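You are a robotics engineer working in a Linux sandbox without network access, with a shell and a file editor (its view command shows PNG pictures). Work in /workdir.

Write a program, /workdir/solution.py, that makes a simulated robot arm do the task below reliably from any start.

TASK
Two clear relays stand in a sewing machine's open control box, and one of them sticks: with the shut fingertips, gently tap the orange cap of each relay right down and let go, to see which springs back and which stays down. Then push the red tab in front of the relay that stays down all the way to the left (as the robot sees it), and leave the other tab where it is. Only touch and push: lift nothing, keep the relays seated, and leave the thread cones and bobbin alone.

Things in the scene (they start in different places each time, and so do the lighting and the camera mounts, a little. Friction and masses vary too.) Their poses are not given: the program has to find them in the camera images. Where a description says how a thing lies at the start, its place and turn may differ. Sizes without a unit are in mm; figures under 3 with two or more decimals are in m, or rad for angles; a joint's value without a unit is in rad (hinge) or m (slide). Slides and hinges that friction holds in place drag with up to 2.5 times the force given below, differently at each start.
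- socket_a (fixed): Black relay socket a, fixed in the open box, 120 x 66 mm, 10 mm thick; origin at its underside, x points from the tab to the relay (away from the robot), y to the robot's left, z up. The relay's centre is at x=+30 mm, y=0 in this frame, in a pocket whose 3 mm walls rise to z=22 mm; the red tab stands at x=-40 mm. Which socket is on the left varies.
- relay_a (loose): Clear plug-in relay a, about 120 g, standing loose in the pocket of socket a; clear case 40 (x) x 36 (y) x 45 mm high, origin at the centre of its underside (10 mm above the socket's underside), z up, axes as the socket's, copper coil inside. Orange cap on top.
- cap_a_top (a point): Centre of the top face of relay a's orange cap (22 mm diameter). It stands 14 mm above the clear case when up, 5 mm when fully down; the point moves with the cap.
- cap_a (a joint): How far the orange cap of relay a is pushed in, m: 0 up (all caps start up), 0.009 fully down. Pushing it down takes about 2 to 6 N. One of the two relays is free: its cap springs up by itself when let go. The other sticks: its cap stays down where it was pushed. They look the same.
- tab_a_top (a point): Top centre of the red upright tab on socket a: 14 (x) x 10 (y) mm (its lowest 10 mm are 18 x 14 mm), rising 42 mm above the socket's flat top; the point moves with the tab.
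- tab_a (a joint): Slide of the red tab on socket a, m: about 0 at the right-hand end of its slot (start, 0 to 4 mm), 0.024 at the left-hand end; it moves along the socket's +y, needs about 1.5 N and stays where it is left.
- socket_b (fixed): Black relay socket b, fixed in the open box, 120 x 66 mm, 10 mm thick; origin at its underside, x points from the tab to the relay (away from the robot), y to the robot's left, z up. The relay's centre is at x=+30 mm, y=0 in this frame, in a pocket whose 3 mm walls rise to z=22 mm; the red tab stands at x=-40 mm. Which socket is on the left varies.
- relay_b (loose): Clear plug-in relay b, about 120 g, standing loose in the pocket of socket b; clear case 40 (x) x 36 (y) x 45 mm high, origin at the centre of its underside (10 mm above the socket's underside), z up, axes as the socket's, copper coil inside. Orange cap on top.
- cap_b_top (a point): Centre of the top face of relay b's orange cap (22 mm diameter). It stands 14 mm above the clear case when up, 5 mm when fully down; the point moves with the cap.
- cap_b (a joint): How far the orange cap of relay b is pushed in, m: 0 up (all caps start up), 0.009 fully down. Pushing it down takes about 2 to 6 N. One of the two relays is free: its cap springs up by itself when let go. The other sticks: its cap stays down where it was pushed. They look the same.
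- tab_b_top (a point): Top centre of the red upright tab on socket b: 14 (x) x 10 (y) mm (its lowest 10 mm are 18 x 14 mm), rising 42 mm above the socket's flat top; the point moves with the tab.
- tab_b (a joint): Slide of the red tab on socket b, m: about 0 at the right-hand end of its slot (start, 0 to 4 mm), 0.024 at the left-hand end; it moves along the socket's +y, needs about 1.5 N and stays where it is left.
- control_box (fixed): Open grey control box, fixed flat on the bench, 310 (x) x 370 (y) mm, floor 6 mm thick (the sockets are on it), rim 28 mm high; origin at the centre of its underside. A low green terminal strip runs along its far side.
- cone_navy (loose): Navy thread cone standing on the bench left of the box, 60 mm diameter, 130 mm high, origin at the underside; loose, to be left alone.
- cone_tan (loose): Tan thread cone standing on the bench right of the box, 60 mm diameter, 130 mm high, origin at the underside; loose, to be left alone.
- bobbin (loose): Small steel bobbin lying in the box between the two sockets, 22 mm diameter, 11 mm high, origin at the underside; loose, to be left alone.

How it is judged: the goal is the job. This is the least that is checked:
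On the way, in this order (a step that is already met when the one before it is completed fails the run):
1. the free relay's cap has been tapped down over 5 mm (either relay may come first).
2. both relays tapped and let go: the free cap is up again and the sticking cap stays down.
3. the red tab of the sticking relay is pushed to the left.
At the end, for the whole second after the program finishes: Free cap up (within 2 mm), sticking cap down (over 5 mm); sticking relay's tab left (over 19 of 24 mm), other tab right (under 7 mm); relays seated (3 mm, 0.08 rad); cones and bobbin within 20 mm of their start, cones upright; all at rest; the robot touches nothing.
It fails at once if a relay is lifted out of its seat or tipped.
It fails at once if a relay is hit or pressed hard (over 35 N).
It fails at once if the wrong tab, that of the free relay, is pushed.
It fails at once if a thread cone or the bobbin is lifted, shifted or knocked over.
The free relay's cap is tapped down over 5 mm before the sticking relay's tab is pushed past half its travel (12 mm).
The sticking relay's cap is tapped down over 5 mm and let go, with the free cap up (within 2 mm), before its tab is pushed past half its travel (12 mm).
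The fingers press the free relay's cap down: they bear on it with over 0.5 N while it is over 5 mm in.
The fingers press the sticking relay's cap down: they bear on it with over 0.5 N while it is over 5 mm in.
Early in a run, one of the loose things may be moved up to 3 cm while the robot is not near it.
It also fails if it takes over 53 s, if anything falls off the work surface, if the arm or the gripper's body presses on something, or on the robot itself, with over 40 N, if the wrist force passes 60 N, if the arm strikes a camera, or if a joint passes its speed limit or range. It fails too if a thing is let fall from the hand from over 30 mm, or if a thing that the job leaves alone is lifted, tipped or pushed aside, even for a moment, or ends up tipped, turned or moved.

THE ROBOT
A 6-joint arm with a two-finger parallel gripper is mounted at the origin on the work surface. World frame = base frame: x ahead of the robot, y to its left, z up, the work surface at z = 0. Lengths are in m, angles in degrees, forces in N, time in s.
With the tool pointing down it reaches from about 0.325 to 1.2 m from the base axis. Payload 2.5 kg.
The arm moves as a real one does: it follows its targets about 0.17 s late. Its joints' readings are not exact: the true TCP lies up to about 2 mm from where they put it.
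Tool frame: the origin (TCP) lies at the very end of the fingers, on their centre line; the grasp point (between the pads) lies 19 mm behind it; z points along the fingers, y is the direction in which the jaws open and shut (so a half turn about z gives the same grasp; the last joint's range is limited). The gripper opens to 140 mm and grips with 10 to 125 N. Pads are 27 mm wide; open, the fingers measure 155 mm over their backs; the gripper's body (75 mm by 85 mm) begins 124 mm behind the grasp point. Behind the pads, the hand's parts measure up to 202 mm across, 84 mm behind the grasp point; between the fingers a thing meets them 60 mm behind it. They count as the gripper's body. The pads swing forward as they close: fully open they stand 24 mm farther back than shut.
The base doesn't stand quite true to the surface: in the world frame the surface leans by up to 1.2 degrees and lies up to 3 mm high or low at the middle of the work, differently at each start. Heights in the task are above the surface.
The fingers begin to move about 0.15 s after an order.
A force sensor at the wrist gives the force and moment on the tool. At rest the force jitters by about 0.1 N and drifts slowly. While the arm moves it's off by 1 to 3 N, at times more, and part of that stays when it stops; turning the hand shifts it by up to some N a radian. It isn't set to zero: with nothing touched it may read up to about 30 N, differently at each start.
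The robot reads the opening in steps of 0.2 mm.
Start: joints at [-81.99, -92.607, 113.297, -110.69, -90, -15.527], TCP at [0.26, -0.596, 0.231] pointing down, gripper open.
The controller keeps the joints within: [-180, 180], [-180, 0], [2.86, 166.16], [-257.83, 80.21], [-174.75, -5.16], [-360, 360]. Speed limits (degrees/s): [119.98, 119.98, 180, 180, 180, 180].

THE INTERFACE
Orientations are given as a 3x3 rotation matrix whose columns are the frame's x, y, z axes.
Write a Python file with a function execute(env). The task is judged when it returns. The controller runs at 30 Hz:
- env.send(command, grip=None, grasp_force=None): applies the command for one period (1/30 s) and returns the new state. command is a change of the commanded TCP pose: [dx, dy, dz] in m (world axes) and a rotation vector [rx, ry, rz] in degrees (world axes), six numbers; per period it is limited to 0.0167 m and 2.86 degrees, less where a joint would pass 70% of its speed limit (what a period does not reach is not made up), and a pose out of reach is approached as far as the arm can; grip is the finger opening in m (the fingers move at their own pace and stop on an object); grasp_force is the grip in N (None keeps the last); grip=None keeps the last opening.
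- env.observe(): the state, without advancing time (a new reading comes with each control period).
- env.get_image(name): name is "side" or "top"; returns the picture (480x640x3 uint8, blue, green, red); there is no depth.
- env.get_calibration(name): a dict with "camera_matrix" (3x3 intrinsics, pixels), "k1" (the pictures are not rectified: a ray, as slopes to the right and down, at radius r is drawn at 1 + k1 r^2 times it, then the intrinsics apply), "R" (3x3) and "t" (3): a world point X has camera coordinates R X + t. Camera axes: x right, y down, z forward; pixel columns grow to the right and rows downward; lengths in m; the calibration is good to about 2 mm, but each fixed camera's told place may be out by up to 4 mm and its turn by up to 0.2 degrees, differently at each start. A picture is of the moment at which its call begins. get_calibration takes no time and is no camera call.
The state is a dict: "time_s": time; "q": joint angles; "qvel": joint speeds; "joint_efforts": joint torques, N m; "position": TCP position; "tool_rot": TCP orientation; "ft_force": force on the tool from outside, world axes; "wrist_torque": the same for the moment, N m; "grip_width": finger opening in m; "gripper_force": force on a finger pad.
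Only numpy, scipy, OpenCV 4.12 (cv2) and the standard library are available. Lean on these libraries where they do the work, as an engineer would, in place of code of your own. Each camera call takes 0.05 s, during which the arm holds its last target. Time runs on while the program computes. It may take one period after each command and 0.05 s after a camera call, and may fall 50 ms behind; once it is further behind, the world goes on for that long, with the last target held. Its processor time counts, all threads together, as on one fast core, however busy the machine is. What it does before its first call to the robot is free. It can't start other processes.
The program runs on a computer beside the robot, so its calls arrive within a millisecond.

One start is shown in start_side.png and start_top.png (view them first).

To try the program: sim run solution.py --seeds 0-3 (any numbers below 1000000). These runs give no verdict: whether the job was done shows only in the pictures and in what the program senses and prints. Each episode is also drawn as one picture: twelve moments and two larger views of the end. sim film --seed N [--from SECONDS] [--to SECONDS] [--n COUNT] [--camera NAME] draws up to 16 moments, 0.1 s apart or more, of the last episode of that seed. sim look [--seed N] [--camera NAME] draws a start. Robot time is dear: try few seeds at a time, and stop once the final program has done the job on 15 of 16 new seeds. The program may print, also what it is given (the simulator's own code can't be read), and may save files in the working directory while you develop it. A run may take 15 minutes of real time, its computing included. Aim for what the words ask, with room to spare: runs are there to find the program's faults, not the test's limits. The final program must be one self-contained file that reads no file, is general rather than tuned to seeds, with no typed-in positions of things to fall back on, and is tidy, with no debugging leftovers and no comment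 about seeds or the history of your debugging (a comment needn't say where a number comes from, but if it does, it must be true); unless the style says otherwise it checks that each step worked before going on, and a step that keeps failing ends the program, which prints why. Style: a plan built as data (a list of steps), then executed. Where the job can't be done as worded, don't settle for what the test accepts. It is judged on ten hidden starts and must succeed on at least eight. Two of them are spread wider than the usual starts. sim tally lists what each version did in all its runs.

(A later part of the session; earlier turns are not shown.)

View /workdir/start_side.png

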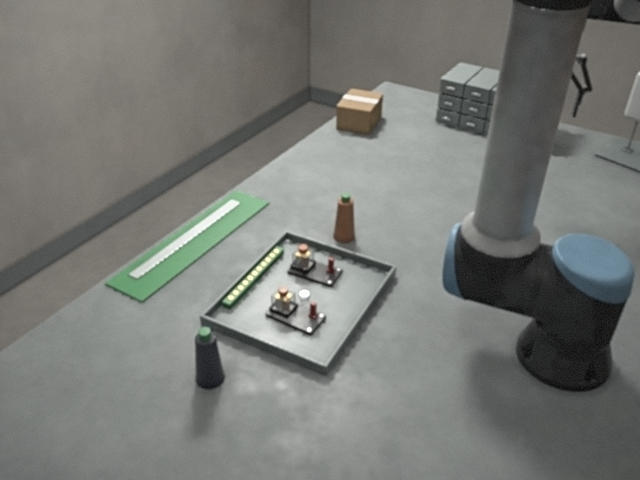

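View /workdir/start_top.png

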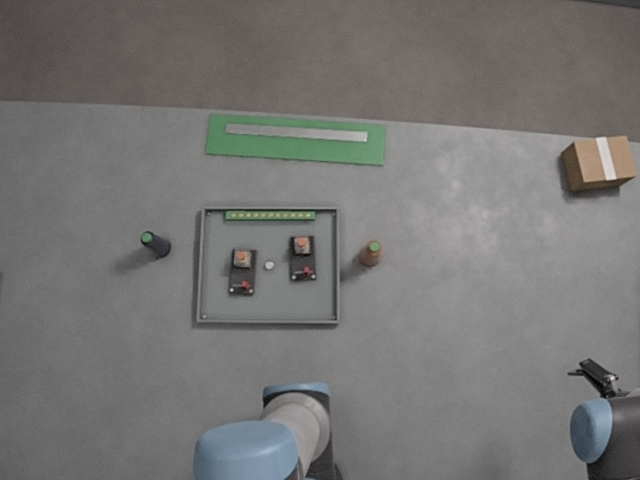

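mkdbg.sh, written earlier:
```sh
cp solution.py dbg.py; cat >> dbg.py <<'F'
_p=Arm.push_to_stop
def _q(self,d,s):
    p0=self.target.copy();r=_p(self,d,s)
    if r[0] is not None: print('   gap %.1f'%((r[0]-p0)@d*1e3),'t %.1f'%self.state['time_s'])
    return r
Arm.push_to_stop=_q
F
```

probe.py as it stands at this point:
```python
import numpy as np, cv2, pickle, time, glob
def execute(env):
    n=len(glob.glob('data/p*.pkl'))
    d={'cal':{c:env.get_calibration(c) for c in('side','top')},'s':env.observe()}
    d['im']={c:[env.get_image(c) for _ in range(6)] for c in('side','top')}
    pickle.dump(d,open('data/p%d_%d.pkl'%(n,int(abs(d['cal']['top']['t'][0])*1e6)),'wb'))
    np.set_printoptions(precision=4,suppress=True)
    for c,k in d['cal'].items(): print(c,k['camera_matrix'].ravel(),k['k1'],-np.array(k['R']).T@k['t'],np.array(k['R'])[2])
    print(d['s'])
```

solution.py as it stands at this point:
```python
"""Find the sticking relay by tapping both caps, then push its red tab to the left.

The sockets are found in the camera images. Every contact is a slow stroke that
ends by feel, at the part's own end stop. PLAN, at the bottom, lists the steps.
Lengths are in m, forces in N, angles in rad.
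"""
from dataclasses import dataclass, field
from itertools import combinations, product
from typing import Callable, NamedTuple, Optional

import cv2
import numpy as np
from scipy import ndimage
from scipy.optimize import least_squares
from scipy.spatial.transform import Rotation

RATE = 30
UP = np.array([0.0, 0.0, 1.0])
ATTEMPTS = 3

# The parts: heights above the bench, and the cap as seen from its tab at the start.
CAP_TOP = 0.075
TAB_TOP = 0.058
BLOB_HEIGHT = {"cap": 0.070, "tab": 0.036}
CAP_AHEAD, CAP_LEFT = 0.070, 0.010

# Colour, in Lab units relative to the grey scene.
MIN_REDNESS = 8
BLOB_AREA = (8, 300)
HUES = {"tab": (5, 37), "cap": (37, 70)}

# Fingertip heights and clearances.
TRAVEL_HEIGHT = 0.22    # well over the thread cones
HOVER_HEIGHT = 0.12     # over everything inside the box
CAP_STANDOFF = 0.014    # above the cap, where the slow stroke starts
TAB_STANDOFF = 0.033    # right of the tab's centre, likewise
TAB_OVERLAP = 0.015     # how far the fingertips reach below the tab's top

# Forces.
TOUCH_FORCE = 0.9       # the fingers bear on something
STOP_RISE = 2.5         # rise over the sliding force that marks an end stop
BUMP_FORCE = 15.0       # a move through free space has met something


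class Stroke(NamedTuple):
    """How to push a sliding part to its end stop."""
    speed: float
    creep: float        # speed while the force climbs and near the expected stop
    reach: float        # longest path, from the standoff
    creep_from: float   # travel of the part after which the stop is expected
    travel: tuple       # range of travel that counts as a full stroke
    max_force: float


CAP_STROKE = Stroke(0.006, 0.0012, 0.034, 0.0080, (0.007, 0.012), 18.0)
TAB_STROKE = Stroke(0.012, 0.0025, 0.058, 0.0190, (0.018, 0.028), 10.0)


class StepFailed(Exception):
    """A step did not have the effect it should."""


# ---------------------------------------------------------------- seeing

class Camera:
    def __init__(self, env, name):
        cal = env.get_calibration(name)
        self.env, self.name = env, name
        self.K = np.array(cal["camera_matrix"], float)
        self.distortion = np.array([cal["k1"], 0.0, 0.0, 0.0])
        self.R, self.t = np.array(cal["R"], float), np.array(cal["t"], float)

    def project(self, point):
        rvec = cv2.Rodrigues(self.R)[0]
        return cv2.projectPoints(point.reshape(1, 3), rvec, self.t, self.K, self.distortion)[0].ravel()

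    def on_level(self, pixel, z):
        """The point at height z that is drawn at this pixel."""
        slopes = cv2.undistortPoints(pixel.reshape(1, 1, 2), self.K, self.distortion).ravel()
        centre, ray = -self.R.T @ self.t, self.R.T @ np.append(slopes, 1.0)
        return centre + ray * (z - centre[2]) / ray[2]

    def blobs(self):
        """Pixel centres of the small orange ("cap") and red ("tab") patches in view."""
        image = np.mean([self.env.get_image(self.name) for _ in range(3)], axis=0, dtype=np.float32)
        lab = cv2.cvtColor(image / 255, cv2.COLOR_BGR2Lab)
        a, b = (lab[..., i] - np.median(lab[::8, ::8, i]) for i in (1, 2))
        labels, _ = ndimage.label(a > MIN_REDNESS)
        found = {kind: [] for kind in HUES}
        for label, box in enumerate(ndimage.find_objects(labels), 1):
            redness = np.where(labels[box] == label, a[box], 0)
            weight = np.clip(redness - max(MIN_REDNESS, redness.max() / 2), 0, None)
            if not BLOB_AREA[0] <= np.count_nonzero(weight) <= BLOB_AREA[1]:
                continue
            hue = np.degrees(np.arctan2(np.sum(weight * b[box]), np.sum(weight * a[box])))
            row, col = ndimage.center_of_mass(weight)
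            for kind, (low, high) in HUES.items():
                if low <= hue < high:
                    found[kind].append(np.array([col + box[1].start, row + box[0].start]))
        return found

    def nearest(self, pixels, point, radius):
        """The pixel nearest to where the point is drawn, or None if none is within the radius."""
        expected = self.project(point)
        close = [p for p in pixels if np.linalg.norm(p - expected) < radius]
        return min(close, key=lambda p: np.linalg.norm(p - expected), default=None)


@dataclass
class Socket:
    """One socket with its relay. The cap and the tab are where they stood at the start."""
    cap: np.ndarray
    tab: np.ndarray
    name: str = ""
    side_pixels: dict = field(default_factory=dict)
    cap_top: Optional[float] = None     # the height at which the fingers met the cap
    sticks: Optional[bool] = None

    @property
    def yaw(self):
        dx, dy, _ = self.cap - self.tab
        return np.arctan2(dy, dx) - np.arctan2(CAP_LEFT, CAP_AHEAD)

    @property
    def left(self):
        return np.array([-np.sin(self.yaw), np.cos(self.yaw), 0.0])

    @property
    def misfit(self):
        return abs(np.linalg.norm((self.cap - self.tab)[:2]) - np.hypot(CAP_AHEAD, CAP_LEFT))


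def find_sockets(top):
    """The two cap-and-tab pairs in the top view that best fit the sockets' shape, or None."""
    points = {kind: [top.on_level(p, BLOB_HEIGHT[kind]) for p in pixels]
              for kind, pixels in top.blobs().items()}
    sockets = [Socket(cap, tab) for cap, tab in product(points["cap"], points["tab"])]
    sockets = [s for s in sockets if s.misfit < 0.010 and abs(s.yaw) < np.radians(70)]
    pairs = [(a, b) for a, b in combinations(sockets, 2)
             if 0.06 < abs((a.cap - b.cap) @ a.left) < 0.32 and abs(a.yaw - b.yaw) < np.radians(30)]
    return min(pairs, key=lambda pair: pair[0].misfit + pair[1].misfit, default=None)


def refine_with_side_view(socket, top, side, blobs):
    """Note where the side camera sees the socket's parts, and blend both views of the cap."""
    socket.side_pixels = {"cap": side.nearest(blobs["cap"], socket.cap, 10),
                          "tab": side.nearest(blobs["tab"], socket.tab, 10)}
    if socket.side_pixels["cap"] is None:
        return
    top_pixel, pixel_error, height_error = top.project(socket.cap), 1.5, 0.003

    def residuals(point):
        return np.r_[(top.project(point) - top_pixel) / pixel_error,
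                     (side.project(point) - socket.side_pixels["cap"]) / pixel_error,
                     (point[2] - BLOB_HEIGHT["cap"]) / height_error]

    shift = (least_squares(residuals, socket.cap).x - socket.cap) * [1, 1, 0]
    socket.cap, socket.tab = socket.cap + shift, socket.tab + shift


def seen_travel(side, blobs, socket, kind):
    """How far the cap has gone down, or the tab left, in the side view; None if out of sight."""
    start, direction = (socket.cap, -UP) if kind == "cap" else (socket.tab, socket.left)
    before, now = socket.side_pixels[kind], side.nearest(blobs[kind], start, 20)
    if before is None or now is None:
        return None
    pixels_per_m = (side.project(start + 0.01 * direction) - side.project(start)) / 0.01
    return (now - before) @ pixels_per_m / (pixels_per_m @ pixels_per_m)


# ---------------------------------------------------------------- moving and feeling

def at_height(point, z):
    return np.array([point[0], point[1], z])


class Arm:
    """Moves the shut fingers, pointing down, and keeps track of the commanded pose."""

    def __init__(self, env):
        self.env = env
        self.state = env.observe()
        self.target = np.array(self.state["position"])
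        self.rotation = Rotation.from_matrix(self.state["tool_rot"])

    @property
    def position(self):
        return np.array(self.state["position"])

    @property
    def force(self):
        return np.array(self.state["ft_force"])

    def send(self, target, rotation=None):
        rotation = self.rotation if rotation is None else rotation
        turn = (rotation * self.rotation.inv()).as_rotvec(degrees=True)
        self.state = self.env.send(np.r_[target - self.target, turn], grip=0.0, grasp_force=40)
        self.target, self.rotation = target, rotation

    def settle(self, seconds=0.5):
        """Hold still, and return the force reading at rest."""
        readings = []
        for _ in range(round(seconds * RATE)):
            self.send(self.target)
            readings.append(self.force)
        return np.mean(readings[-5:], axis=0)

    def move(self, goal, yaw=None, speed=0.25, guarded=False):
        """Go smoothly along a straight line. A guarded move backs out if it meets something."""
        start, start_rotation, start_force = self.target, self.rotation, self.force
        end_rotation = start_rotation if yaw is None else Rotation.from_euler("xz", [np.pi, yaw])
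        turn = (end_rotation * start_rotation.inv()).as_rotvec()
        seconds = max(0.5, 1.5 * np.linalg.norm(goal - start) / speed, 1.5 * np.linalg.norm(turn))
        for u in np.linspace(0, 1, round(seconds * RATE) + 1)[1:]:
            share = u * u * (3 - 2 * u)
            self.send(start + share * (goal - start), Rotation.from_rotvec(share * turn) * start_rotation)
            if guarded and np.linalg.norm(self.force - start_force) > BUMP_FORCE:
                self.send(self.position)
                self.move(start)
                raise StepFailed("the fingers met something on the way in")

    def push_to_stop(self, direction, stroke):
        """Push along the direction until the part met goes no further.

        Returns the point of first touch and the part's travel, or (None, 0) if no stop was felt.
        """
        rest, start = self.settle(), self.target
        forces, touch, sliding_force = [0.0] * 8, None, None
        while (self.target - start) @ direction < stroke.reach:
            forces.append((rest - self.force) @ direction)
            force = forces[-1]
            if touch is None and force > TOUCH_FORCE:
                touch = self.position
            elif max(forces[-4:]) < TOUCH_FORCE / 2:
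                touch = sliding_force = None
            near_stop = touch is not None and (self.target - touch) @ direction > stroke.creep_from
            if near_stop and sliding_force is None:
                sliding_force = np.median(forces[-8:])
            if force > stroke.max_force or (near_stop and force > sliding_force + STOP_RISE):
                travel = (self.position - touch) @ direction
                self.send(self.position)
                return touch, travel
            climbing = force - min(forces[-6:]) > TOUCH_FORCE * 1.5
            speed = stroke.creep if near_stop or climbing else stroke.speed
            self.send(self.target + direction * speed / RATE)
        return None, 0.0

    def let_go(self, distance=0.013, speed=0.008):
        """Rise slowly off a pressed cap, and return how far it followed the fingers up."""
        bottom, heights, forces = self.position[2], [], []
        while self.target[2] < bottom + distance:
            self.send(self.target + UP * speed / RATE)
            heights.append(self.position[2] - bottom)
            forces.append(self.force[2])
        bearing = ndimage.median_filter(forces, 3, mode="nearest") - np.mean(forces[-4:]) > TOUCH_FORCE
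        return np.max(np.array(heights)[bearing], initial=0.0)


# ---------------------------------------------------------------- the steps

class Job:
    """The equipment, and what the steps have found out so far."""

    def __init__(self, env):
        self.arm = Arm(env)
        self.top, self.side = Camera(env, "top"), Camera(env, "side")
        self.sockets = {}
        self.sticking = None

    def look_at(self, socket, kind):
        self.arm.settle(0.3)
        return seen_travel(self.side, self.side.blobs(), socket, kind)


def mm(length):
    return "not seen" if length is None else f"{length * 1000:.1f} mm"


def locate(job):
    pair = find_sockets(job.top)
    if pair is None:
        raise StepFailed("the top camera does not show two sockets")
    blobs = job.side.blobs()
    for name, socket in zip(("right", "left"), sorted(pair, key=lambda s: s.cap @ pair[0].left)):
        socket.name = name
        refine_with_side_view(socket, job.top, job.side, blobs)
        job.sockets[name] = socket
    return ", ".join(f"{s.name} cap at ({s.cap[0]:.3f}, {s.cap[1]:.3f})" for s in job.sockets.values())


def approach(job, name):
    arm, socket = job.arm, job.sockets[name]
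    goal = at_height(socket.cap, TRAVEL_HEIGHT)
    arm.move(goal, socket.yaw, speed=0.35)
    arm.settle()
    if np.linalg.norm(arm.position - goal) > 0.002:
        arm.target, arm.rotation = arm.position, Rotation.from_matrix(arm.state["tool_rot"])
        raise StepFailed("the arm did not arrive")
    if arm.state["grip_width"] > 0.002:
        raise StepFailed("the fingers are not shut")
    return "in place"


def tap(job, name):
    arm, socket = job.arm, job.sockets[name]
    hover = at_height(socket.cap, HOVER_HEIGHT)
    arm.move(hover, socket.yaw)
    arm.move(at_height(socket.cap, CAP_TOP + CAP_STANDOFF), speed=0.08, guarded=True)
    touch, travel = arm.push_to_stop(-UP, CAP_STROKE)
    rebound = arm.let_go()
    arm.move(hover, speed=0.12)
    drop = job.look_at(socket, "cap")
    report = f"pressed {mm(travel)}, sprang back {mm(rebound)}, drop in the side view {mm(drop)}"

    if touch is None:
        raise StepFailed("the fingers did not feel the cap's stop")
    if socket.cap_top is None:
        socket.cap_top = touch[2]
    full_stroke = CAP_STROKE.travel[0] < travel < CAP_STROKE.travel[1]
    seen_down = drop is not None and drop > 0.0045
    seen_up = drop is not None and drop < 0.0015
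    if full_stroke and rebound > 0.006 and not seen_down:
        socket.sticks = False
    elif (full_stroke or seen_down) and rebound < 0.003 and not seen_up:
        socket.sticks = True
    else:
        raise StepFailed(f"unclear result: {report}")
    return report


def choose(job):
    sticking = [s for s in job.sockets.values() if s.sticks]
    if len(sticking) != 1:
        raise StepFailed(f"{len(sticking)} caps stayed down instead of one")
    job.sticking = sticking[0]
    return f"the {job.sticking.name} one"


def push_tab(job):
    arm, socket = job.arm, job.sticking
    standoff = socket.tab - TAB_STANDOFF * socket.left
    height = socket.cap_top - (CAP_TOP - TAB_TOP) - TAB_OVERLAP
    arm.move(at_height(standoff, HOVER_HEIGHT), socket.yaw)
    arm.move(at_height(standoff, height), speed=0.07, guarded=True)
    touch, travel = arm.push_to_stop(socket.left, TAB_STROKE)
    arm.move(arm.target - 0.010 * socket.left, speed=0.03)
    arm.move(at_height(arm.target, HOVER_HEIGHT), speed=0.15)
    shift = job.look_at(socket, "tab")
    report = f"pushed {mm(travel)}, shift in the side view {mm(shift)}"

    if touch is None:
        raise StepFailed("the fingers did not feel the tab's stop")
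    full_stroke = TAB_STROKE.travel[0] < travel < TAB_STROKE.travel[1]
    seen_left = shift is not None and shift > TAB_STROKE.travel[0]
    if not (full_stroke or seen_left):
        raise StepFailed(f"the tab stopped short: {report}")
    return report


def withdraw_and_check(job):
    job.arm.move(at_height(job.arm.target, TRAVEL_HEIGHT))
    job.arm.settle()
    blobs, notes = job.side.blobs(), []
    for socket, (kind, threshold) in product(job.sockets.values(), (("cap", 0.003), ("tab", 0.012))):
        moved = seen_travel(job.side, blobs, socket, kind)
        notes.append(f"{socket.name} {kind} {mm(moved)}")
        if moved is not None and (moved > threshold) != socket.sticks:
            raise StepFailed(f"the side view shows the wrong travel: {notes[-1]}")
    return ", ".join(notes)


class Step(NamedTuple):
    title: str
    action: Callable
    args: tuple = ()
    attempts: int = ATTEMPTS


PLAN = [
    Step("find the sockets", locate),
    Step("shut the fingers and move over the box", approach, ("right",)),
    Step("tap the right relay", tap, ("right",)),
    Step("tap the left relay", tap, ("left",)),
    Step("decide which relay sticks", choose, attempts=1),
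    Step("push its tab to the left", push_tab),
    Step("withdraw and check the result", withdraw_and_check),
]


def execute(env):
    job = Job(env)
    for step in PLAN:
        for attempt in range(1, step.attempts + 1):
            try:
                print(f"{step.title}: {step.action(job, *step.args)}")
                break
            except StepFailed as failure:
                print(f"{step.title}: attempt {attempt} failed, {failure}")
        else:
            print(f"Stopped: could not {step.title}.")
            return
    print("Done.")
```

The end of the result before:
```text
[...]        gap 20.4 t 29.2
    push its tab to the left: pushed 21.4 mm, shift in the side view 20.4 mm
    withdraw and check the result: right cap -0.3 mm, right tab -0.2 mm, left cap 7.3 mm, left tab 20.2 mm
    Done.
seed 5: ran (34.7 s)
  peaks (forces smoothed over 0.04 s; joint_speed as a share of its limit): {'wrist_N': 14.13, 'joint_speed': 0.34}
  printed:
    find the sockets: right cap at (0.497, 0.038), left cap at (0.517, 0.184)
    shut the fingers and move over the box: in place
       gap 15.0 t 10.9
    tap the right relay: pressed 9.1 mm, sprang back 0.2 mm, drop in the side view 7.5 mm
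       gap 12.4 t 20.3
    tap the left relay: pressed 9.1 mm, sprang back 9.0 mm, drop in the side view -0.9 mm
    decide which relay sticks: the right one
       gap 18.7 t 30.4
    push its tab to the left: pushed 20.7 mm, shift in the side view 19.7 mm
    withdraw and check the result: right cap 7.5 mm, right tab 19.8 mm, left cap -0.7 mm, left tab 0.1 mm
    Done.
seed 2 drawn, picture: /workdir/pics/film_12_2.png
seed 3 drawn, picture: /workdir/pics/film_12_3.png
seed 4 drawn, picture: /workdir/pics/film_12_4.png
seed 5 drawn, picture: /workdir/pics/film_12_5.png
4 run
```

```bash
cd /workdir; python3 - <<'E'
s=open('solution.py').read()
s=s.replace("""    cap_top: Optional[float] = None     # the height at which the fingers met the cap
""","""    stop_height: Optional[float] = None     # of the fingertips, with the cap right down
""")
s=s.replace("""    if socket.cap_top is None:
        socket.cap_top = touch[2]
""","")
s=s.replace("""        raise StepFailed(f"unclear result: {report}")
""","""        raise StepFailed(f"unclear result: {report}")
    socket.stop_height = touch[2] - travel
""")
s=s.replace("socket.cap_top - (CAP_TOP - TAB_TOP) - TAB_OVERLAP","socket.stop_height - (CAP_TOP_DOWN - TAB_TOP) - TAB_OVERLAP")
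s=s.replace("CAP_TOP = 0.075\n","CAP_TOP, CAP_TOP_DOWN = 0.075, 0.066\n")
s=s.replace("""CAP_STROKE = Stroke(0.006, 0.0012, 0.034, 0.0080, (0.007, 0.012), 18.0)
TAB_STROKE = Stroke(0.012, 0.0025, 0.058, 0.0190, (0.018, 0.028), 10.0)""","""CAP_STROKE = Stroke(speed=0.006, creep=0.0012, reach=0.034, creep_from=0.008,
                    travel=(0.007, 0.012), max_force=18.0)
TAB_STROKE = Stroke(speed=0.012, creep=0.0025, reach=0.058, creep_from=0.019,
                    travel=(0.018, 0.028), max_force=10.0)""")
open('solution.py','w').write(s)
E
sh mkdbg.sh; echo 'PLAN[:]=[PLAN[i] for i in (0,1,2,2,3,4,5,5,6)]' >> dbg.py; sim run dbg.py --seeds 5
```

View /workdir/pics/film_12_5.png

```text
seed 5: ran (51.27 s)
  peaks (forces smoothed over 0.04 s; joint_speed as a share of its limit): {'wrist_N': 21.14, 'joint_speed': 0.34}
  printed:
    find the sockets: right cap at (0.497, 0.038), left cap at (0.517, 0.184)
    shut the fingers and move over the box: in place
       gap 15.0 t 10.9
    tap the right relay: pressed 9.1 mm, sprang back 0.2 mm, drop in the side view 7.5 mm
       gap 24.0 t 19.5
    tap the right relay: pressed 0.2 mm, sprang back 0.2 mm, drop in the side view 6.6 mm
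       gap 12.4 t 28.9
    tap the left relay: pressed 9.1 mm, sprang back 9.0 mm, drop in the side view -0.8 mm
    decide which relay sticks: the right one
       gap 18.8 t 39.0
    push its tab to the left: pushed 20.7 mm, shift in the side view 19.7 mm
       gap 39.2 t 47.0
    push its tab to the left: pushed 0.7 mm, shift in the side view 19.8 mm
    withdraw and check the result: right cap 6.6 mm, right tab 19.8 mm, left cap -0.6 mm, left tab 0.1 mm
    Done.
seed 5 drawn, picture: /workdir/pics/film_13_5.png
1 run
```

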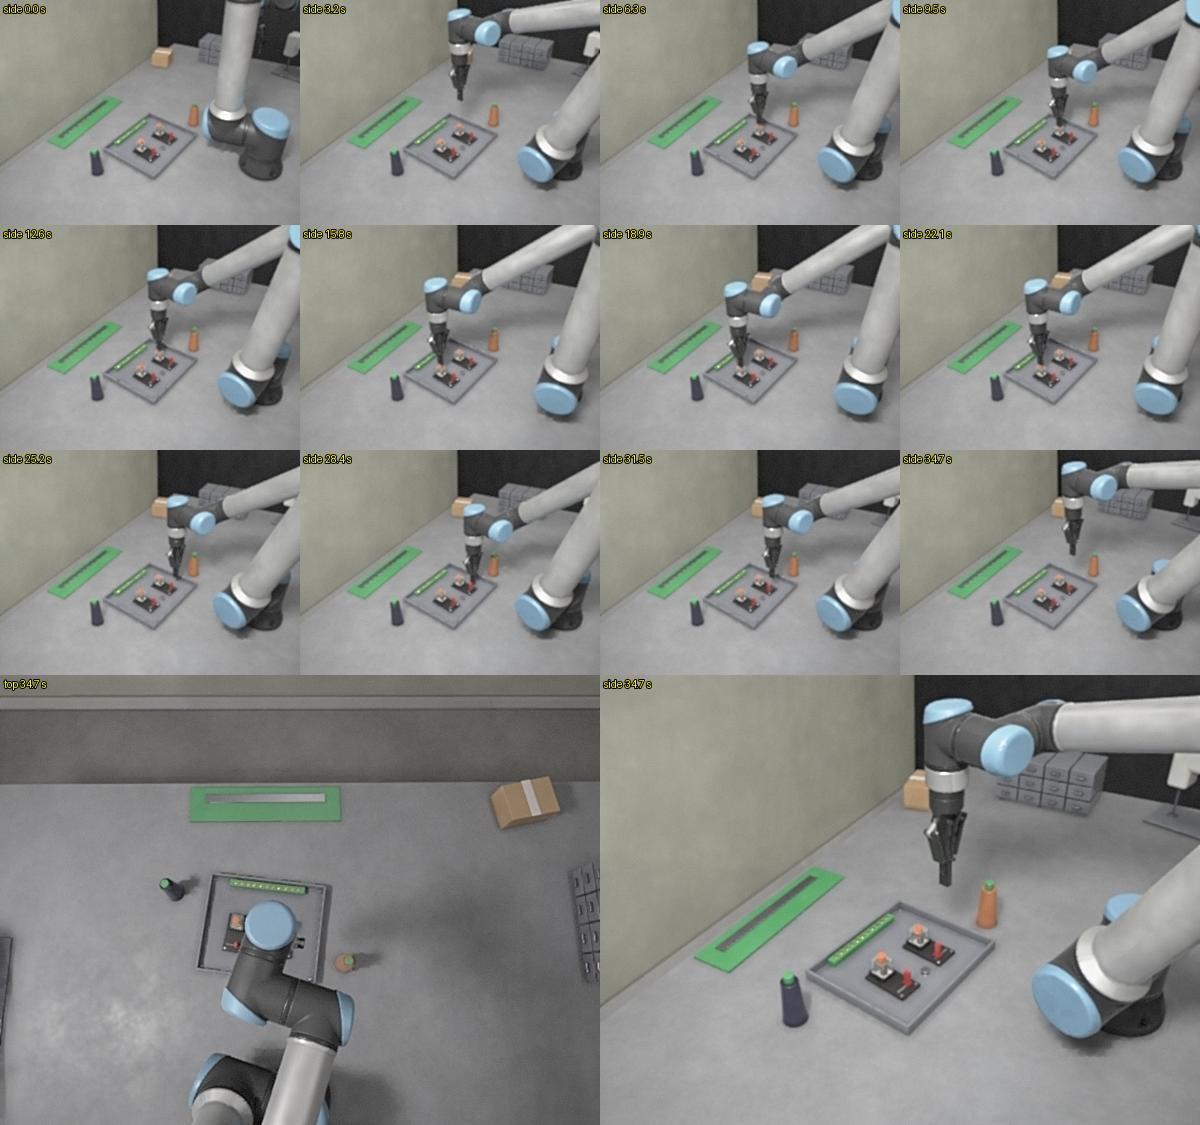

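```bash
cd /workdir; sed -i 's/reach=0.034/reach=0.038/' solution.py; cat > t2.py <<'E'
from solution import *
import pickle,glob
class Env:
    def __init__(s,d,g): s.d=d;s.i=0;s.g=np.array(g)
    def observe(s): return s.d['s']
    def get_calibration(s,n): return s.d['cal'][n]
    def get_image(s,n): s.i+=1; return np.clip(s.d['im'][n][s.i%6]*s.g+np.random.randn(480,640,3)*2,0,255).astype(np.uint8)
for f in sorted(glob.glob('data/p*.pkl')):
    d=pickle.load(open(f,'rb'));out=[]
    for g in([1,1,1],[.7]*3,[.55]*3,[1.35]*3,[.85,1,1.15],[1.15,1,.85],[.9,1.05,.9]):
        j=Job(Env(d,g))
        try:
            locate(j);v=np.array([[*s.cap[:2],*s.tab[:2]] for s in j.sockets.values()])
            if not out:v0=v
            out.append('%.1f/%d'%(abs(v-v0).max()*1e3,sum(p is not None for s in j.sockets.values() for p in s.side_pixels.values())))
        except StepFailed: out.append('FAIL')
    print(f,out)
E
python3 t2.py
```

```text
data/p0_22543.pkl ['0.0/4', '0.4/4', '0.4/4', '5.2/4', '0.3/4', '0.5/4', '0.4/4']
data/p0_40830.pkl ['0.0/4', '0.5/4', '0.5/4', '2.6/4', '0.8/4', '1.4/4', '1.9/4']
data/p0_431.pkl ['0.0/4', '0.2/4', '0.2/4', '1.4/4', '0.4/4', '0.3/4', '0.4/4']
data/p0_514.pkl ['0.0/4', '0.2/4', '0.6/4', '1.3/4', '0.4/4', '0.9/4', '1.6/4']
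data/p4_2133.pkl ['0.0/4', '0.7/4', '0.3/4', '2.1/4', '0.6/4', '0.6/4', '1.2/4']
data/p4_42537.pkl ['0.0/4', '0.3/4', '0.4/4', '0.2/4', '2.3/2', '0.5/4', '2.5/0']
```

```bash
cd /workdir; python3 - <<'E'
s=open('solution.py').read()
s=s.replace("a, b = (lab[..., i] - np.median(lab[::8, ::8, i]) for i in (1, 2))","a, b = (above_surroundings(lab[..., i]) for i in (1, 2))")
s=s.replace('''class Camera:
''','''def above_surroundings(channel):
    """A colour channel less its local median, which takes out the tint of the light."""
    background = ndimage.median_filter(channel[4::8, 4::8], size=7)
    return channel - cv2.resize(background, channel.shape[::-1])


class Camera:
''')
s=s.replace("relative to the grey scene","relative to the surroundings")
open('solution.py','w').write(s)
E
python3 t2.py
```

```text
data/p0_22543.pkl ['0.0/4', '0.3/4', '0.3/4', '4.2/4', '0.2/4', '0.4/4', '0.3/4']
data/p0_40830.pkl ['0.0/4', '0.4/4', '0.5/4', '4.8/4', '0.7/4', '1.2/4', '1.8/4']
data/p0_431.pkl ['0.0/4', '0.3/4', '0.4/4', '1.0/4', '0.3/4', '0.4/4', '0.4/4']
data/p0_514.pkl ['0.0/4', '0.2/4', '0.4/4', '1.1/4', '0.8/4', '0.8/4', '1.5/4']
data/p4_2133.pkl ['0.0/4', '0.5/4', '0.3/4', '2.2/4', '0.8/4', 'FAIL', '1.1/4']
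data/p4_42537.pkl ['0.0/4', '0.2/4', '0.6/4', '0.2/4', '2.1/3', '0.5/4', '2.4/3']
```

```bash
cd /workdir; cat > t3.py <<'E'
exec(open('t2.py').read().split("for f in")[0])
for f,g in(('p4_2133',[1.15,1,.85]),('p4_42537',[.85,1,1.15]),('p4_42537',[.9,1.05,.9]),('p4_42537',[1,1,1])):
  d=pickle.load(open('data/%s.pkl'%f,'rb'));e=Env(d,g)
  for cam in('top','side'):
        image = np.mean([e.get_image(cam) for _ in range(3)], axis=0, dtype=np.float32)
        lab = cv2.cvtColor(image / 255, cv2.COLOR_BGR2Lab)
        a, b = (above_surroundings(lab[..., i]) for i in (1, 2))
        labels, _ = ndimage.label(a > MIN_REDNESS);o=[]
        for label, box in enumerate(ndimage.find_objects(labels), 1):
            redness = np.where(labels[box] == label, a[box], 0)
            weight = np.clip(redness - max(MIN_REDNESS, redness.max() / 2), 0, None)
            if np.count_nonzero(weight)>7:o.append((box[1].start,box[0].start,np.count_nonzero(weight),int(redness.max()),int(np.degrees(np.arctan2(np.sum(weight * b[box]), np.sum(weight * a[box]))))))
        print(f,g,cam,[tuple(map(int,x)) for x in o])
E
python3 t3.py
```

```text
p4_2133 [1.15, 1, 0.85] top [(207, 122, 974, 22, -43), (238, 269, 29, 14, 63), (295, 276, 32, 14, 62), (237, 297, 43, 22, 38), (294, 304, 41, 20, 36)]
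p4_2133 [1.15, 1, 0.85] side [(126, 219, 389, 21, -31), (407, 228, 458, 12, 70), (337, 261, 66, 17, 62), (362, 278, 111, 31, 35), (296, 294, 73, 17, 63), (323, 311, 116, 32, 34)]
p4_42537 [0.85, 1, 1.15] top [(417, 0, 470, 12, 29), (575, 11, 9, 9, 13), (591, 14, 11, 10, 19), (597, 15, 15, 10, 19), (604, 15, 11, 10, 18), (613, 16, 12, 9, 18), (625, 16, 12, 10, 20), (621, 17, 10, 9, 26), (631, 18, 30, 9, 25), (624, 20, 9, 10, 22), (226, 122, 795, 24, -22), (623, 170, 9, 9, 50), (315, 225, 57, 27, 40), (374, 240, 55, 26, 40), (311, 253, 50, 31, 20), (424, 261, 258, 17, 40), (367, 267, 49, 32, 18)]
p4_42537 [0.85, 1, 1.15] side [(295, 95, 8, 8, 22), (291, 99, 12, 9, 22), (283, 100, 33, 10, 21), (276, 104, 24, 9, 20), (271, 109, 31, 9, 22), (258, 116, 24, 10, 17), (266, 117, 11, 9, 23), (230, 121, 206, 10, 21), (217, 143, 43, 10, 19), (211, 149, 25, 10, 19), (205, 156, 17, 10, 20), (183, 169, 14, 9, 14), (365, 173, 489, 20, 39), (142, 195, 23, 10, 18), (133, 199, 51, 10, 19), (326, 204, 54, 28, 37), (116, 206, 86, 11, 20), (161, 209, 241, 13, -27), (115, 212, 13, 10, 21), (105, 220, 8, 9, 18), (108, 221, 14, 9, 19), (348, 221, 91, 28, 14), (101, 231, 9, 8, 22), (284, 232, 56, 28, 34), (93, 233, 13, 9, 19), (114, 248, 300, 16, -26), (309, 249, 105, 25, 13), (59, 255, 13, 9, 20), (52, 257, 12, 9, 19), (51, 264, 10, 9, 16), (43, 268, 8, 9, 17), (22, 281, 8, 9, 19), (19, 285, 8, 9, 20)]
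p4_42537 [0.9, 1.05, 0.9] top [(406, 0, 11, 10, 16), (417, 0, 578, 12, 25), (568, 10, 653, 13, 20), (227, 122, 723, 18, -34), (316, 225, 47, 20, 44), (375, 240, 54, 22, 44), (367, 244, 9, 11, -27), (309, 251, 74, 27, 14), (423, 259, 283, 14, 41), (365, 265, 71, 30, 11), (573, 357, 180, 13, -31), (574, 367, 144, 13, -28), (606, 372, 8, 10, -30), (317, 390, 10, 9, -34), (579, 457, 29, 13, -31), (331, 464, 31, 12, -29), (262, 472, 83, 13, 20), (201, 473, 55, 12, 4)]
p4_42537 [0.9, 1.05, 0.9] side [(8, 89, 3895, 13, 17), (314, 95, 13, 9, 12), (363, 174, 563, 17, 39), (326, 205, 50, 19, 41), (181, 208, 155, 13, -33), (346, 222, 95, 28, 8), (114, 232, 360, 14, -36), (285, 232, 57, 21, 36), (537, 249, 10, 10, -21), (307, 250, 108, 25, 9), (0, 286, 118, 11, 19), (0, 302, 10, 10, 13)]
p4_42537 [1, 1, 1] top [(458, 0, 10, 9, 44), (466, 0, 43, 10, 45), (480, 0, 23, 9, 45), (462, 1, 12, 10, 42), (500, 1, 15, 9, 42), (488, 2, 8, 9, 43), (634, 18, 24, 10, 38), (226, 122, 834, 20, -33), (316, 225, 46, 21, 47), (375, 240, 49, 22, 46), (311, 253, 49, 27, 25), (425, 263, 224, 13, 52), (367, 267, 48, 29, 24)]
p4_42537 [1, 1, 1] side [(283, 101, 12, 10, 37), (268, 112, 19, 9, 40), (260, 116, 8, 9, 36), (212, 153, 9, 10, 32), (366, 175, 492, 15, 54), (326, 204, 49, 21, 45), (169, 207, 206, 13, -32), (348, 221, 88, 24, 24), (94, 230, 8, 9, 38), (88, 231, 16, 9, 39), (285, 232, 56, 22, 43), (114, 245, 328, 15, -34), (308, 249, 100, 23, 23)]
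```

```bash
cd /workdir; python3 - <<'E'
s=open('solution.py').read()
s=s.replace('HUES = {"tab": (5, 37), "cap": (37, 70)}','HUES = {"tab": (0, 45), "cap": (28, 80)}    # degrees; they overlap, as the light\'s tint shifts both')
open('solution.py','w').write(s)
E
python3 t2.py && sim run solution.py --seeds 100-107
```

```text
data/p0_22543.pkl ['0.0/4', '0.3/4', '0.4/4', '5.1/4', '0.3/4', '0.4/4', '0.5/4']
data/p0_40830.pkl ['0.0/4', '0.5/4', '0.5/4', '2.2/4', '0.5/4', '1.8/4', '2.3/4']
data/p0_431.pkl ['0.0/4', '0.2/4', '0.3/4', '1.1/4', '0.3/4', '0.6/4', '0.6/4']
data/p0_514.pkl ['0.0/4', '0.3/4', '0.6/4', '1.3/4', '0.6/4', '1.0/4', '1.4/4']
data/p4_2133.pkl ['0.0/4', '0.4/4', '0.2/4', '2.1/4', '0.6/4', '0.7/4', '0.9/4']
data/p4_42537.pkl ['0.0/4', '0.2/4', '0.5/4', '0.1/4', '0.3/4', '0.5/4', '1.1/4']
seed 100: ran (36.93 s, 0.07 s of it while the program computed)
  peaks (forces smoothed over 0.04 s; joint_speed as a share of its limit): {'wrist_N': 14.2, 'joint_speed': 0.29}
  printed:
    find the sockets: right cap at (0.610, -0.141), left cap at (0.668, 0.020)
    shut the fingers and move over the box: in place
    tap the right relay: pressed 9.2 mm, sprang back 0.2 mm, drop in the side view 7.0 mm
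    tap the left relay: pressed 9.0 mm, sprang back 9.0 mm, drop in the side view -0.9 mm
    decide which relay sticks: the right one
    push its tab to the left: pushed 22.7 mm, shift in the side view 21.5 mm
    withdraw and check the result: right cap 7.8 mm, right tab 21.4 mm, left cap -0.1 mm, left tab 0.1 mm
    Done.
seed 101: ran (36.17 s)
  peaks (forces smoothed over 0.04 s; joint_speed as a share of its limit): {'wrist_N': 14.14, 'joint_speed': 0.28}
  printed:
    find the sockets: right cap at (0.701, -0.137), left cap at (0.658, 0.037)
    shut the fingers and move over the box: in place
    tap the right relay: pressed 9.1 mm, sprang back 9.2 mm, drop in the side view -0.2 mm
    tap the left relay: pressed 9.1 mm, sprang back 0.2 mm, drop in the side view 7.2 mm
    decide which relay sticks: the left one
    push its tab to the left: pushed 23.9 mm, shift in the side view 23.5 mm
    withdraw and check the result: right cap -0.4 mm, right tab -0.1 mm, left cap 7.0 mm, left tab 23.4 mm
    Done.
seed 102: ran (35.03 s)
  peaks (forces smoothed over 0.04 s; joint_speed as a share of its limit): {'wrist_N': 9.16, 'joint_speed': 0.31}
  printed:
    find the sockets: right cap at (0.495, -0.048), left cap at (0.500, 0.117)
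    shut the fingers and move over the box: in place
    tap the right relay: pressed 9.0 mm, sprang back 9.0 mm, drop in the side view -1.3 mm
    tap the left relay: pressed 9.1 mm, sprang back 0.1 mm, drop in the side view 4.9 mm
    decide which relay sticks: the left one
    push its tab to the left: pushed 21.8 mm, shift in the side view 22.8 mm
    withdraw and check the result: right cap -1.4 mm, right tab -0.5 mm, left cap 4.4 mm, left tab 22.3 mm
    Done.
seed 103: ran (35.62 s, 0.08 s of it while the program computed)
  peaks (forces smoothed over 0.04 s; joint_speed as a share of its limit): {'wrist_N': 13.85, 'joint_speed': 0.32}
  printed:
    find the sockets: right cap at (0.548, -0.035), left cap at (0.523, 0.116)
    shut the fingers and move over the box: in place
    tap the right relay: pressed 9.1 mm, sprang back 0.2 mm, drop in the side view 7.5 mm
    tap the left relay: pressed 9.0 mm, sprang back 9.0 mm, drop in the side view -1.0 mm
    decide which relay sticks: the right one
    push its tab to the left: pushed 21.0 mm, shift in the side view 20.6 mm
    withdraw and check the result: right cap 7.1 mm, right tab 21.2 mm, left cap -2.1 mm, left tab -0.2 mm
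    Done.
seed 104: ran (35.09 s, 0.09 s of it while the program computed)
  peaks (forces smoothed over 0.04 s; joint_speed as a share of its limit): {'wrist_N': 9.13, 'joint_speed': 0.29}
  printed:
    find the sockets: right cap at (0.508, -0.148), left cap at (0.530, 0.009)
    shut the fingers and move over the box: in place
    tap the right relay: pressed 9.0 mm, sprang back 0.1 mm, drop in the side view 9.8 mm
    tap the left relay: pressed 9.0 mm, sprang back 9.0 mm, drop in the side view 0.0 mm
    decide which relay sticks: the right one
    push its tab to the left: pushed 21.4 mm, shift in the side view 19.4 mm
    withdraw and check the result: right cap 9.9 mm, right tab 19.2 mm, left cap -2.6 mm, left tab 0.7 mm
    Done.
seed 105: ran (32.97 s, 0.1 s of it while the program computed)
  peaks (forces smoothed over 0.04 s; joint_speed as a share of its limit): {'wrist_N': 11.47, 'joint_speed': 0.31}
  printed:
    find the sockets: right cap at (0.541, -0.041), left cap at (0.530, 0.119)
    shut the fingers and move over the box: in place
    tap the right relay: pressed 9.1 mm, sprang back 9.0 mm, drop in the side view -0.7 mm
    tap the left relay: pressed 9.1 mm, sprang back 0.1 mm, drop in the side view 6.4 mm
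    decide which relay sticks: the left one
    push its tab to the left: pushed 20.8 mm, shift in the side view 20.0 mm
    withdraw and check the result: right cap -0.7 mm, right tab 0.2 mm, left cap 6.5 mm, left tab 19.9 mm
    Done.
seed 106: ran (36.33 s, 0.06 s of it while the program computed)
  peaks (forces smoothed over 0.04 s; joint_speed as a share of its limit): {'wrist_N': 12.92, 'joint_speed': 0.29}
  printed:
    find the sockets: right cap at (0.659, -0.123), left cap at (0.695, 0.038)
    shut the fingers and move over the box: in place
    tap the right relay: pressed 9.2 mm, sprang back 0.2 mm, drop in the side view 7.1 mm
    tap the left relay: pressed 9.0 mm, sprang back 8.9 mm, drop in the side view -0.1 mm
    decide which relay sticks: the right one
    push its tab to the left: pushed 22.5 mm, shift in the side view 20.0 mm
    withdraw and check the result: right cap 7.2 mm, right tab 19.8 mm, left cap 0.0 mm, left tab -0.1 mm
    Done.
seed 107: ran (34.3 s, 0.13 s of it while the program computed)
  peaks (forces smoothed over 0.04 s; joint_speed as a share of its limit): {'wrist_N': 10.45, 'joint_speed': 0.29}
  printed:
    find the sockets: right cap at (0.522, -0.165), left cap at (0.517, -0.021)
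    shut the fingers and move over the box: in place
    tap the right relay: pressed 9.0 mm, sprang back 9.0 mm, drop in the side view 0.0 mm
    tap the left relay: pressed 9.1 mm, sprang back 0.1 mm, drop in the side view 7.2 mm
    decide which relay sticks: the left one
    push its tab to the left: pushed 22.0 mm, shift in the side view 19.9 mm
    withdraw and check the result: right cap -0.0 mm, right tab -0.3 mm, left cap 6.6 mm, left tab 19.7 mm
    Done.
seed 100 drawn, picture: /workdir/pics/film_21_100.png
seed 101 drawn, picture: /workdir/pics/film_21_101.png
seed 102 drawn, picture: /workdir/pics/film_21_102.png
seed 103 drawn, picture: /workdir/pics/film_21_103.png
seed 104 drawn, picture: /workdir/pics/film_21_104.png
seed 105 drawn, picture: /workdir/pics/film_21_105.png
seed 106 drawn, picture: /workdir/pics/film_21_106.png
seed 107 drawn, picture: /workdir/pics/film_21_107.png
8 run
```

View /workdir/pics/film_21_104.png

```bash
cd /workdir; sim run solution.py --seeds 108-115 | grep -v -e 'shut the' -e drawn; sim tally
```

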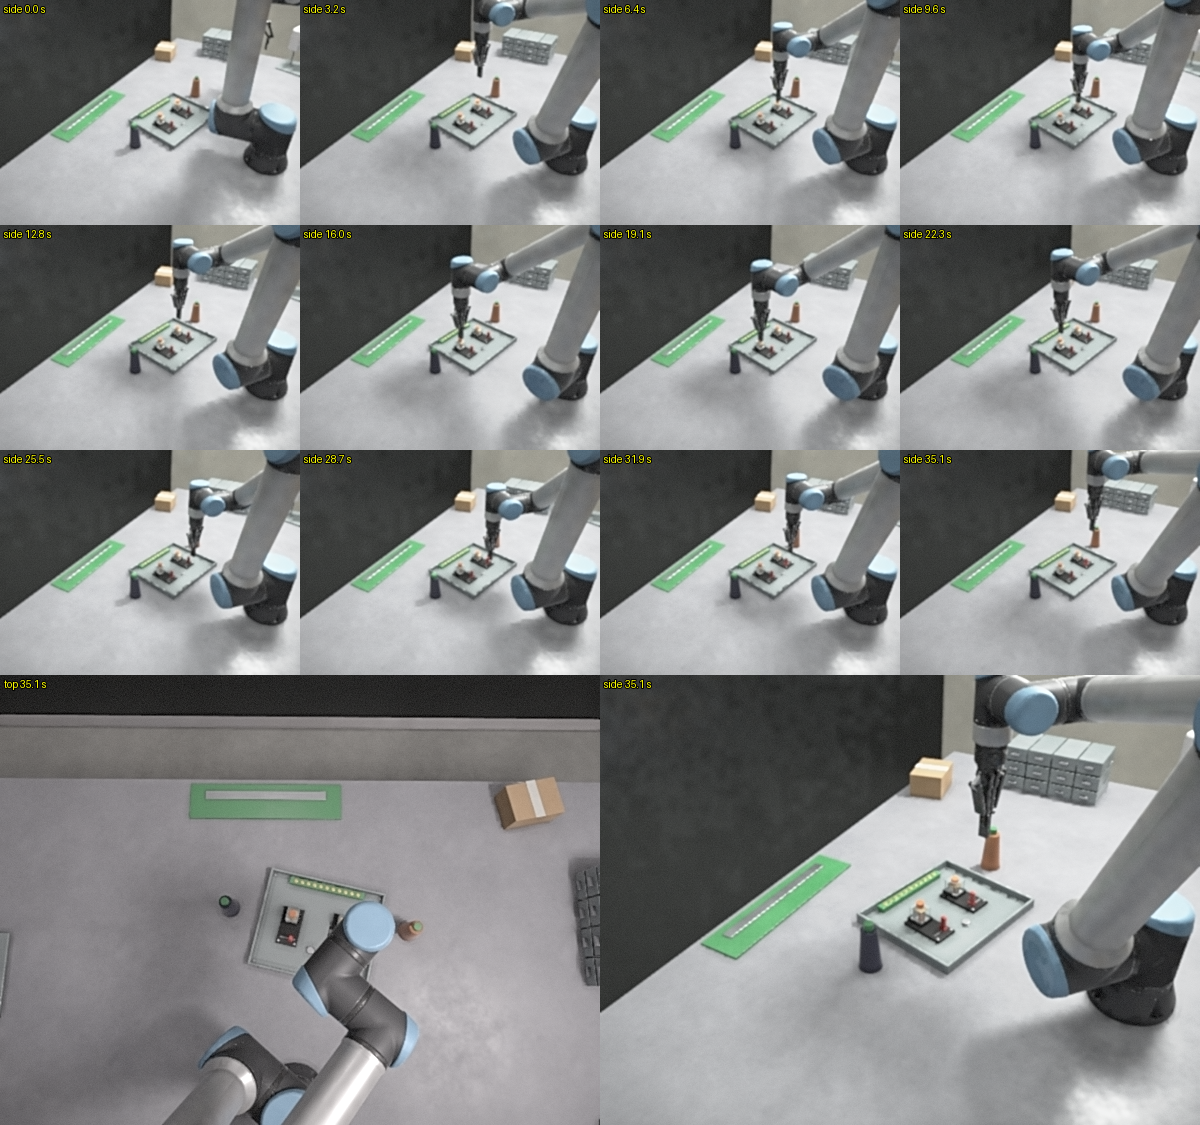

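```text
seed 108: ran (34.47 s, 0.07 s of it while the program computed)
  peaks (forces smoothed over 0.04 s; joint_speed as a share of its limit): {'wrist_N': 10.26, 'joint_speed': 0.29}
  printed:
    find the sockets: right cap at (0.573, -0.146), left cap at (0.577, 0.002)
    tap the right relay: pressed 9.1 mm, sprang back 9.1 mm, drop in the side view -0.5 mm
    tap the left relay: pressed 9.0 mm, sprang back 0.2 mm, drop in the side view 7.2 mm
    decide which relay sticks: the left one
    push its tab to the left: pushed 23.9 mm, shift in the side view 22.4 mm
    withdraw and check the result: right cap -0.8 mm, right tab -0.1 mm, left cap 7.3 mm, left tab 22.5 mm
    Done.
seed 109: ran (34.05 s, 0.08 s of it while the program computed)
  peaks (forces smoothed over 0.04 s; joint_speed as a share of its limit): {'wrist_N': 8.65, 'joint_speed': 0.29}
  printed:
    find the sockets: right cap at (0.540, -0.123), left cap at (0.556, 0.021)
    tap the right relay: pressed 9.1 mm, sprang back 0.1 mm, drop in the side view 7.4 mm
    tap the left relay: pressed 9.0 mm, sprang back 9.2 mm, drop in the side view -2.2 mm
    decide which relay sticks: the right one
    push its tab to the left: pushed 21.8 mm, shift in the side view 21.0 mm
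    withdraw and check the result: right cap 7.2 mm, right tab 21.2 mm, left cap -2.7 mm, left tab 1.0 mm
    Done.
seed 110: ran (35.52 s, 0.08 s of it while the program computed)
  peaks (forces smoothed over 0.04 s; joint_speed as a share of its limit): {'wrist_N': 10.23, 'joint_speed': 0.28}
  printed:
    find the sockets: right cap at (0.688, -0.133), left cap at (0.695, 0.036)
    tap the right relay: pressed 9.1 mm, sprang back 0.2 mm, drop in the side view 8.4 mm
    tap the left relay: pressed 9.2 mm, sprang back 9.2 mm, drop in the side view -0.1 mm
    decide which relay sticks: the right one
    push its tab to the left: pushed 22.2 mm, shift in the side view 22.6 mm
    withdraw and check the result: right cap 8.3 mm, right tab 22.9 mm, left cap -0.1 mm, left tab -0.2 mm
    Done.
seed 111: ran (34.53 s)
  peaks (forces smoothed over 0.04 s; joint_speed as a share of its limit): {'wrist_N': 11.07, 'joint_speed': 0.3}
  printed:
    find the sockets: right cap at (0.562, -0.085), left cap at (0.572, 0.076)
    tap the right relay: pressed 9.1 mm, sprang back 0.1 mm, drop in the side view 7.5 mm
    tap the left relay: pressed 9.0 mm, sprang back 9.0 mm, drop in the side view -0.1 mm
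    decide which relay sticks: the right one
    push its tab to the left: pushed 20.7 mm, shift in the side view 19.8 mm
    withdraw and check the result: right cap 7.3 mm, right tab 19.7 mm, left cap -0.1 mm, left tab 1.5 mm
    Done.
seed 112: ran (36.85 s, 0.05 s of it while the program computed)
  peaks (forces smoothed over 0.04 s; joint_speed as a share of its limit): {'wrist_N': 11.55, 'joint_speed': 0.31}
  printed:
    find the sockets: right cap at (0.601, -0.063), left cap at (0.634, 0.087)
    tap the right relay: pressed 9.0 mm, sprang back 0.2 mm, drop in the side view 7.4 mm
    tap the left relay: pressed 9.1 mm, sprang back 9.0 mm, drop in the side view -0.3 mm
    decide which relay sticks: the right one
    push its tab to the left: pushed 23.3 mm, shift in the side view 22.4 mm
    withdraw and check the result: right cap 7.5 mm, right tab 22.4 mm, left cap -0.2 mm, left tab -0.0 mm
    Done.
seed 113: ran (33.4 s)
  peaks (forces smoothed over 0.04 s; joint_speed as a share of its limit): {'wrist_N': 14.8, 'joint_speed': 0.28}
  printed:
    find the sockets: right cap at (0.662, -0.185), left cap at (0.670, -0.017)
    tap the right relay: pressed 8.9 mm, sprang back 9.0 mm, drop in the side view 1.1 mm
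    tap the left relay: pressed 9.1 mm, sprang back 0.2 mm, drop in the side view 9.2 mm
    decide which relay sticks: the left one
    push its tab to the left: pushed 20.3 mm, shift in the side view 19.1 mm
    withdraw and check the result: right cap 1.6 mm, right tab 0.2 mm, left cap 9.2 mm, left tab 19.2 mm
    Done.
seed 114: ran (35.89 s, 0.09 s of it while the program computed)
  peaks (forces smoothed over 0.04 s; joint_speed as a share of its limit): {'wrist_N': 14.84, 'joint_speed': 0.28}
  printed:
    find the sockets: right cap at (0.612, -0.253), left cap at (0.577, -0.082)
    tap the right relay: pressed 9.1 mm, sprang back 0.2 mm, drop in the side view 6.3 mm
    tap the left relay: pressed 9.1 mm, sprang back 9.2 mm, drop in the side view -0.1 mm
    decide which relay sticks: the right one
    push its tab to the left: pushed 22.7 mm, shift in the side view 22.5 mm
    withdraw and check the result: right cap 6.3 mm, right tab 22.6 mm, left cap -0.1 mm, left tab 0.1 mm
    Done.
seed 115: ran (35.12 s, 0.05 s of it while the program computed)
  peaks (forces smoothed over 0.04 s; joint_speed as a share of its limit): {'wrist_N': 12.61, 'joint_speed': 0.32}
  printed:
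    find the sockets: right cap at (0.583, -0.012), left cap at (0.544, 0.136)
    tap the right relay: pressed 8.9 mm, sprang back 9.0 mm, drop in the side view -0.3 mm
    tap the left relay: pressed 9.1 mm, sprang back 0.1 mm, drop in the side view 7.8 mm
    decide which relay sticks: the left one
    push its tab to the left: pushed 20.7 mm, shift in the side view 22.3 mm
    withdraw and check the result: right cap -0.7 mm, right tab -2.5 mm, left cap 7.7 mm, left tab 22.4 mm
    Done.
8 run
version 1, probe.py: 6 runs, on seeds 0-5; peak wrist force 0 N, highest fall 0 mm, largest shift of a thing to be left alone 0 mm
version 2, exp.py: 2 runs, on seeds 0-1; peak wrist force 24 N, highest fall 0 mm, largest shift of a thing to be left alone 0 mm
version 3, dbg.py: 4 runs, on seeds 2-5; peak wrist force 14 N, highest fall 0 mm, largest shift of a thing to be left alone 0 mm
version 4, dbg.py: 1 runs, on seeds 5; peak wrist force 21 N, highest fall 0 mm, largest shift of a thing to be left alone 0 mm
version 5, solution.py as it stands: 16 runs, on seeds 100-115; peak wrist force 15 N, highest fall 0 mm, largest shift of a thing to be left alone 0 mm
```

```bash
cd /workdir; rm -rf probe.py view.py col.py vis.py t.py t2.py t3.py exp.py pl.py v2.py dbg.py mkdbg.sh c.png top_v.png side_v.png data __pycache__; ls; sed -n 1,70p solution.py; grep -n -i -e seed -e debug -e 'open(' solution.py
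```

```text
pics
solution.py
start_side.png
start_top.png
"""Find the sticking relay by tapping both caps, then push its red tab to the left.

The sockets are found in the camera images. Every contact is a slow stroke that
ends by feel, at the part's own end stop. PLAN, at the bottom, lists the steps.
Lengths are in m, forces in N, angles in rad.
"""
from dataclasses import dataclass, field
from itertools import combinations, product
from typing import Callable, NamedTuple, Optional

import cv2
import numpy as np
from scipy import ndimage
from scipy.optimize import least_squares
from scipy.spatial.transform import Rotation

RATE = 30
UP = np.array([0.0, 0.0, 1.0])
ATTEMPTS = 3

# The parts: heights above the bench, and the cap as seen from its tab at the start.
CAP_TOP, CAP_TOP_DOWN = 0.075, 0.066
TAB_TOP = 0.058
BLOB_HEIGHT = {"cap": 0.070, "tab": 0.036}
CAP_AHEAD, CAP_LEFT = 0.070, 0.010

# Colour, in Lab units relative to the surroundings.
MIN_REDNESS = 8
BLOB_AREA = (8, 300)
HUES = {"tab": (0, 45), "cap": (28, 80)}    # degrees; they overlap, as the light's tint shifts both

# Fingertip heights and clearances.
TRAVEL_HEIGHT = 0.22    # well over the thread cones
HOVER_HEIGHT = 0.12     # over everything inside the box
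CAP_STANDOFF = 0.014    # above the cap, where the slow stroke starts
TAB_STANDOFF = 0.033    # right of the tab's centre, likewise
TAB_OVERLAP = 0.015     # how far the fingertips reach below the tab's top

# Forces.
TOUCH_FORCE = 0.9       # the fingers bear on something
STOP_RISE = 2.5         # rise over the sliding force that marks an end stop
BUMP_FORCE = 15.0       # a move through free space has met something


class Stroke(NamedTuple):
    """How to push a sliding part to its end stop."""
    speed: float
    creep: float        # speed while the force climbs and near the expected stop
    reach: float        # longest path, from the standoff
    creep_from: float   # travel of the part after which the stop is expected
    travel: tuple       # range of travel that counts as a full stroke
    max_force: float


CAP_STROKE = Stroke(speed=0.006, creep=0.0012, reach=0.038, creep_from=0.008,
                    travel=(0.007, 0.012), max_force=18.0)
TAB_STROKE = Stroke(speed=0.012, creep=0.0025, reach=0.058, creep_from=0.019,
                    travel=(0.018, 0.028), max_force=10.0)


class StepFailed(Exception):
    """A step did not have the effect it should."""


# ---------------------------------------------------------------- seeing

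def above_surroundings(channel):
    """A colour channel less its local median, which takes out the tint of the light."""
    background = ndimage.median_filter(channel[4::8, 4::8], size=7)
    return channel - cv2.resize(background, channel.shape[::-1])
```

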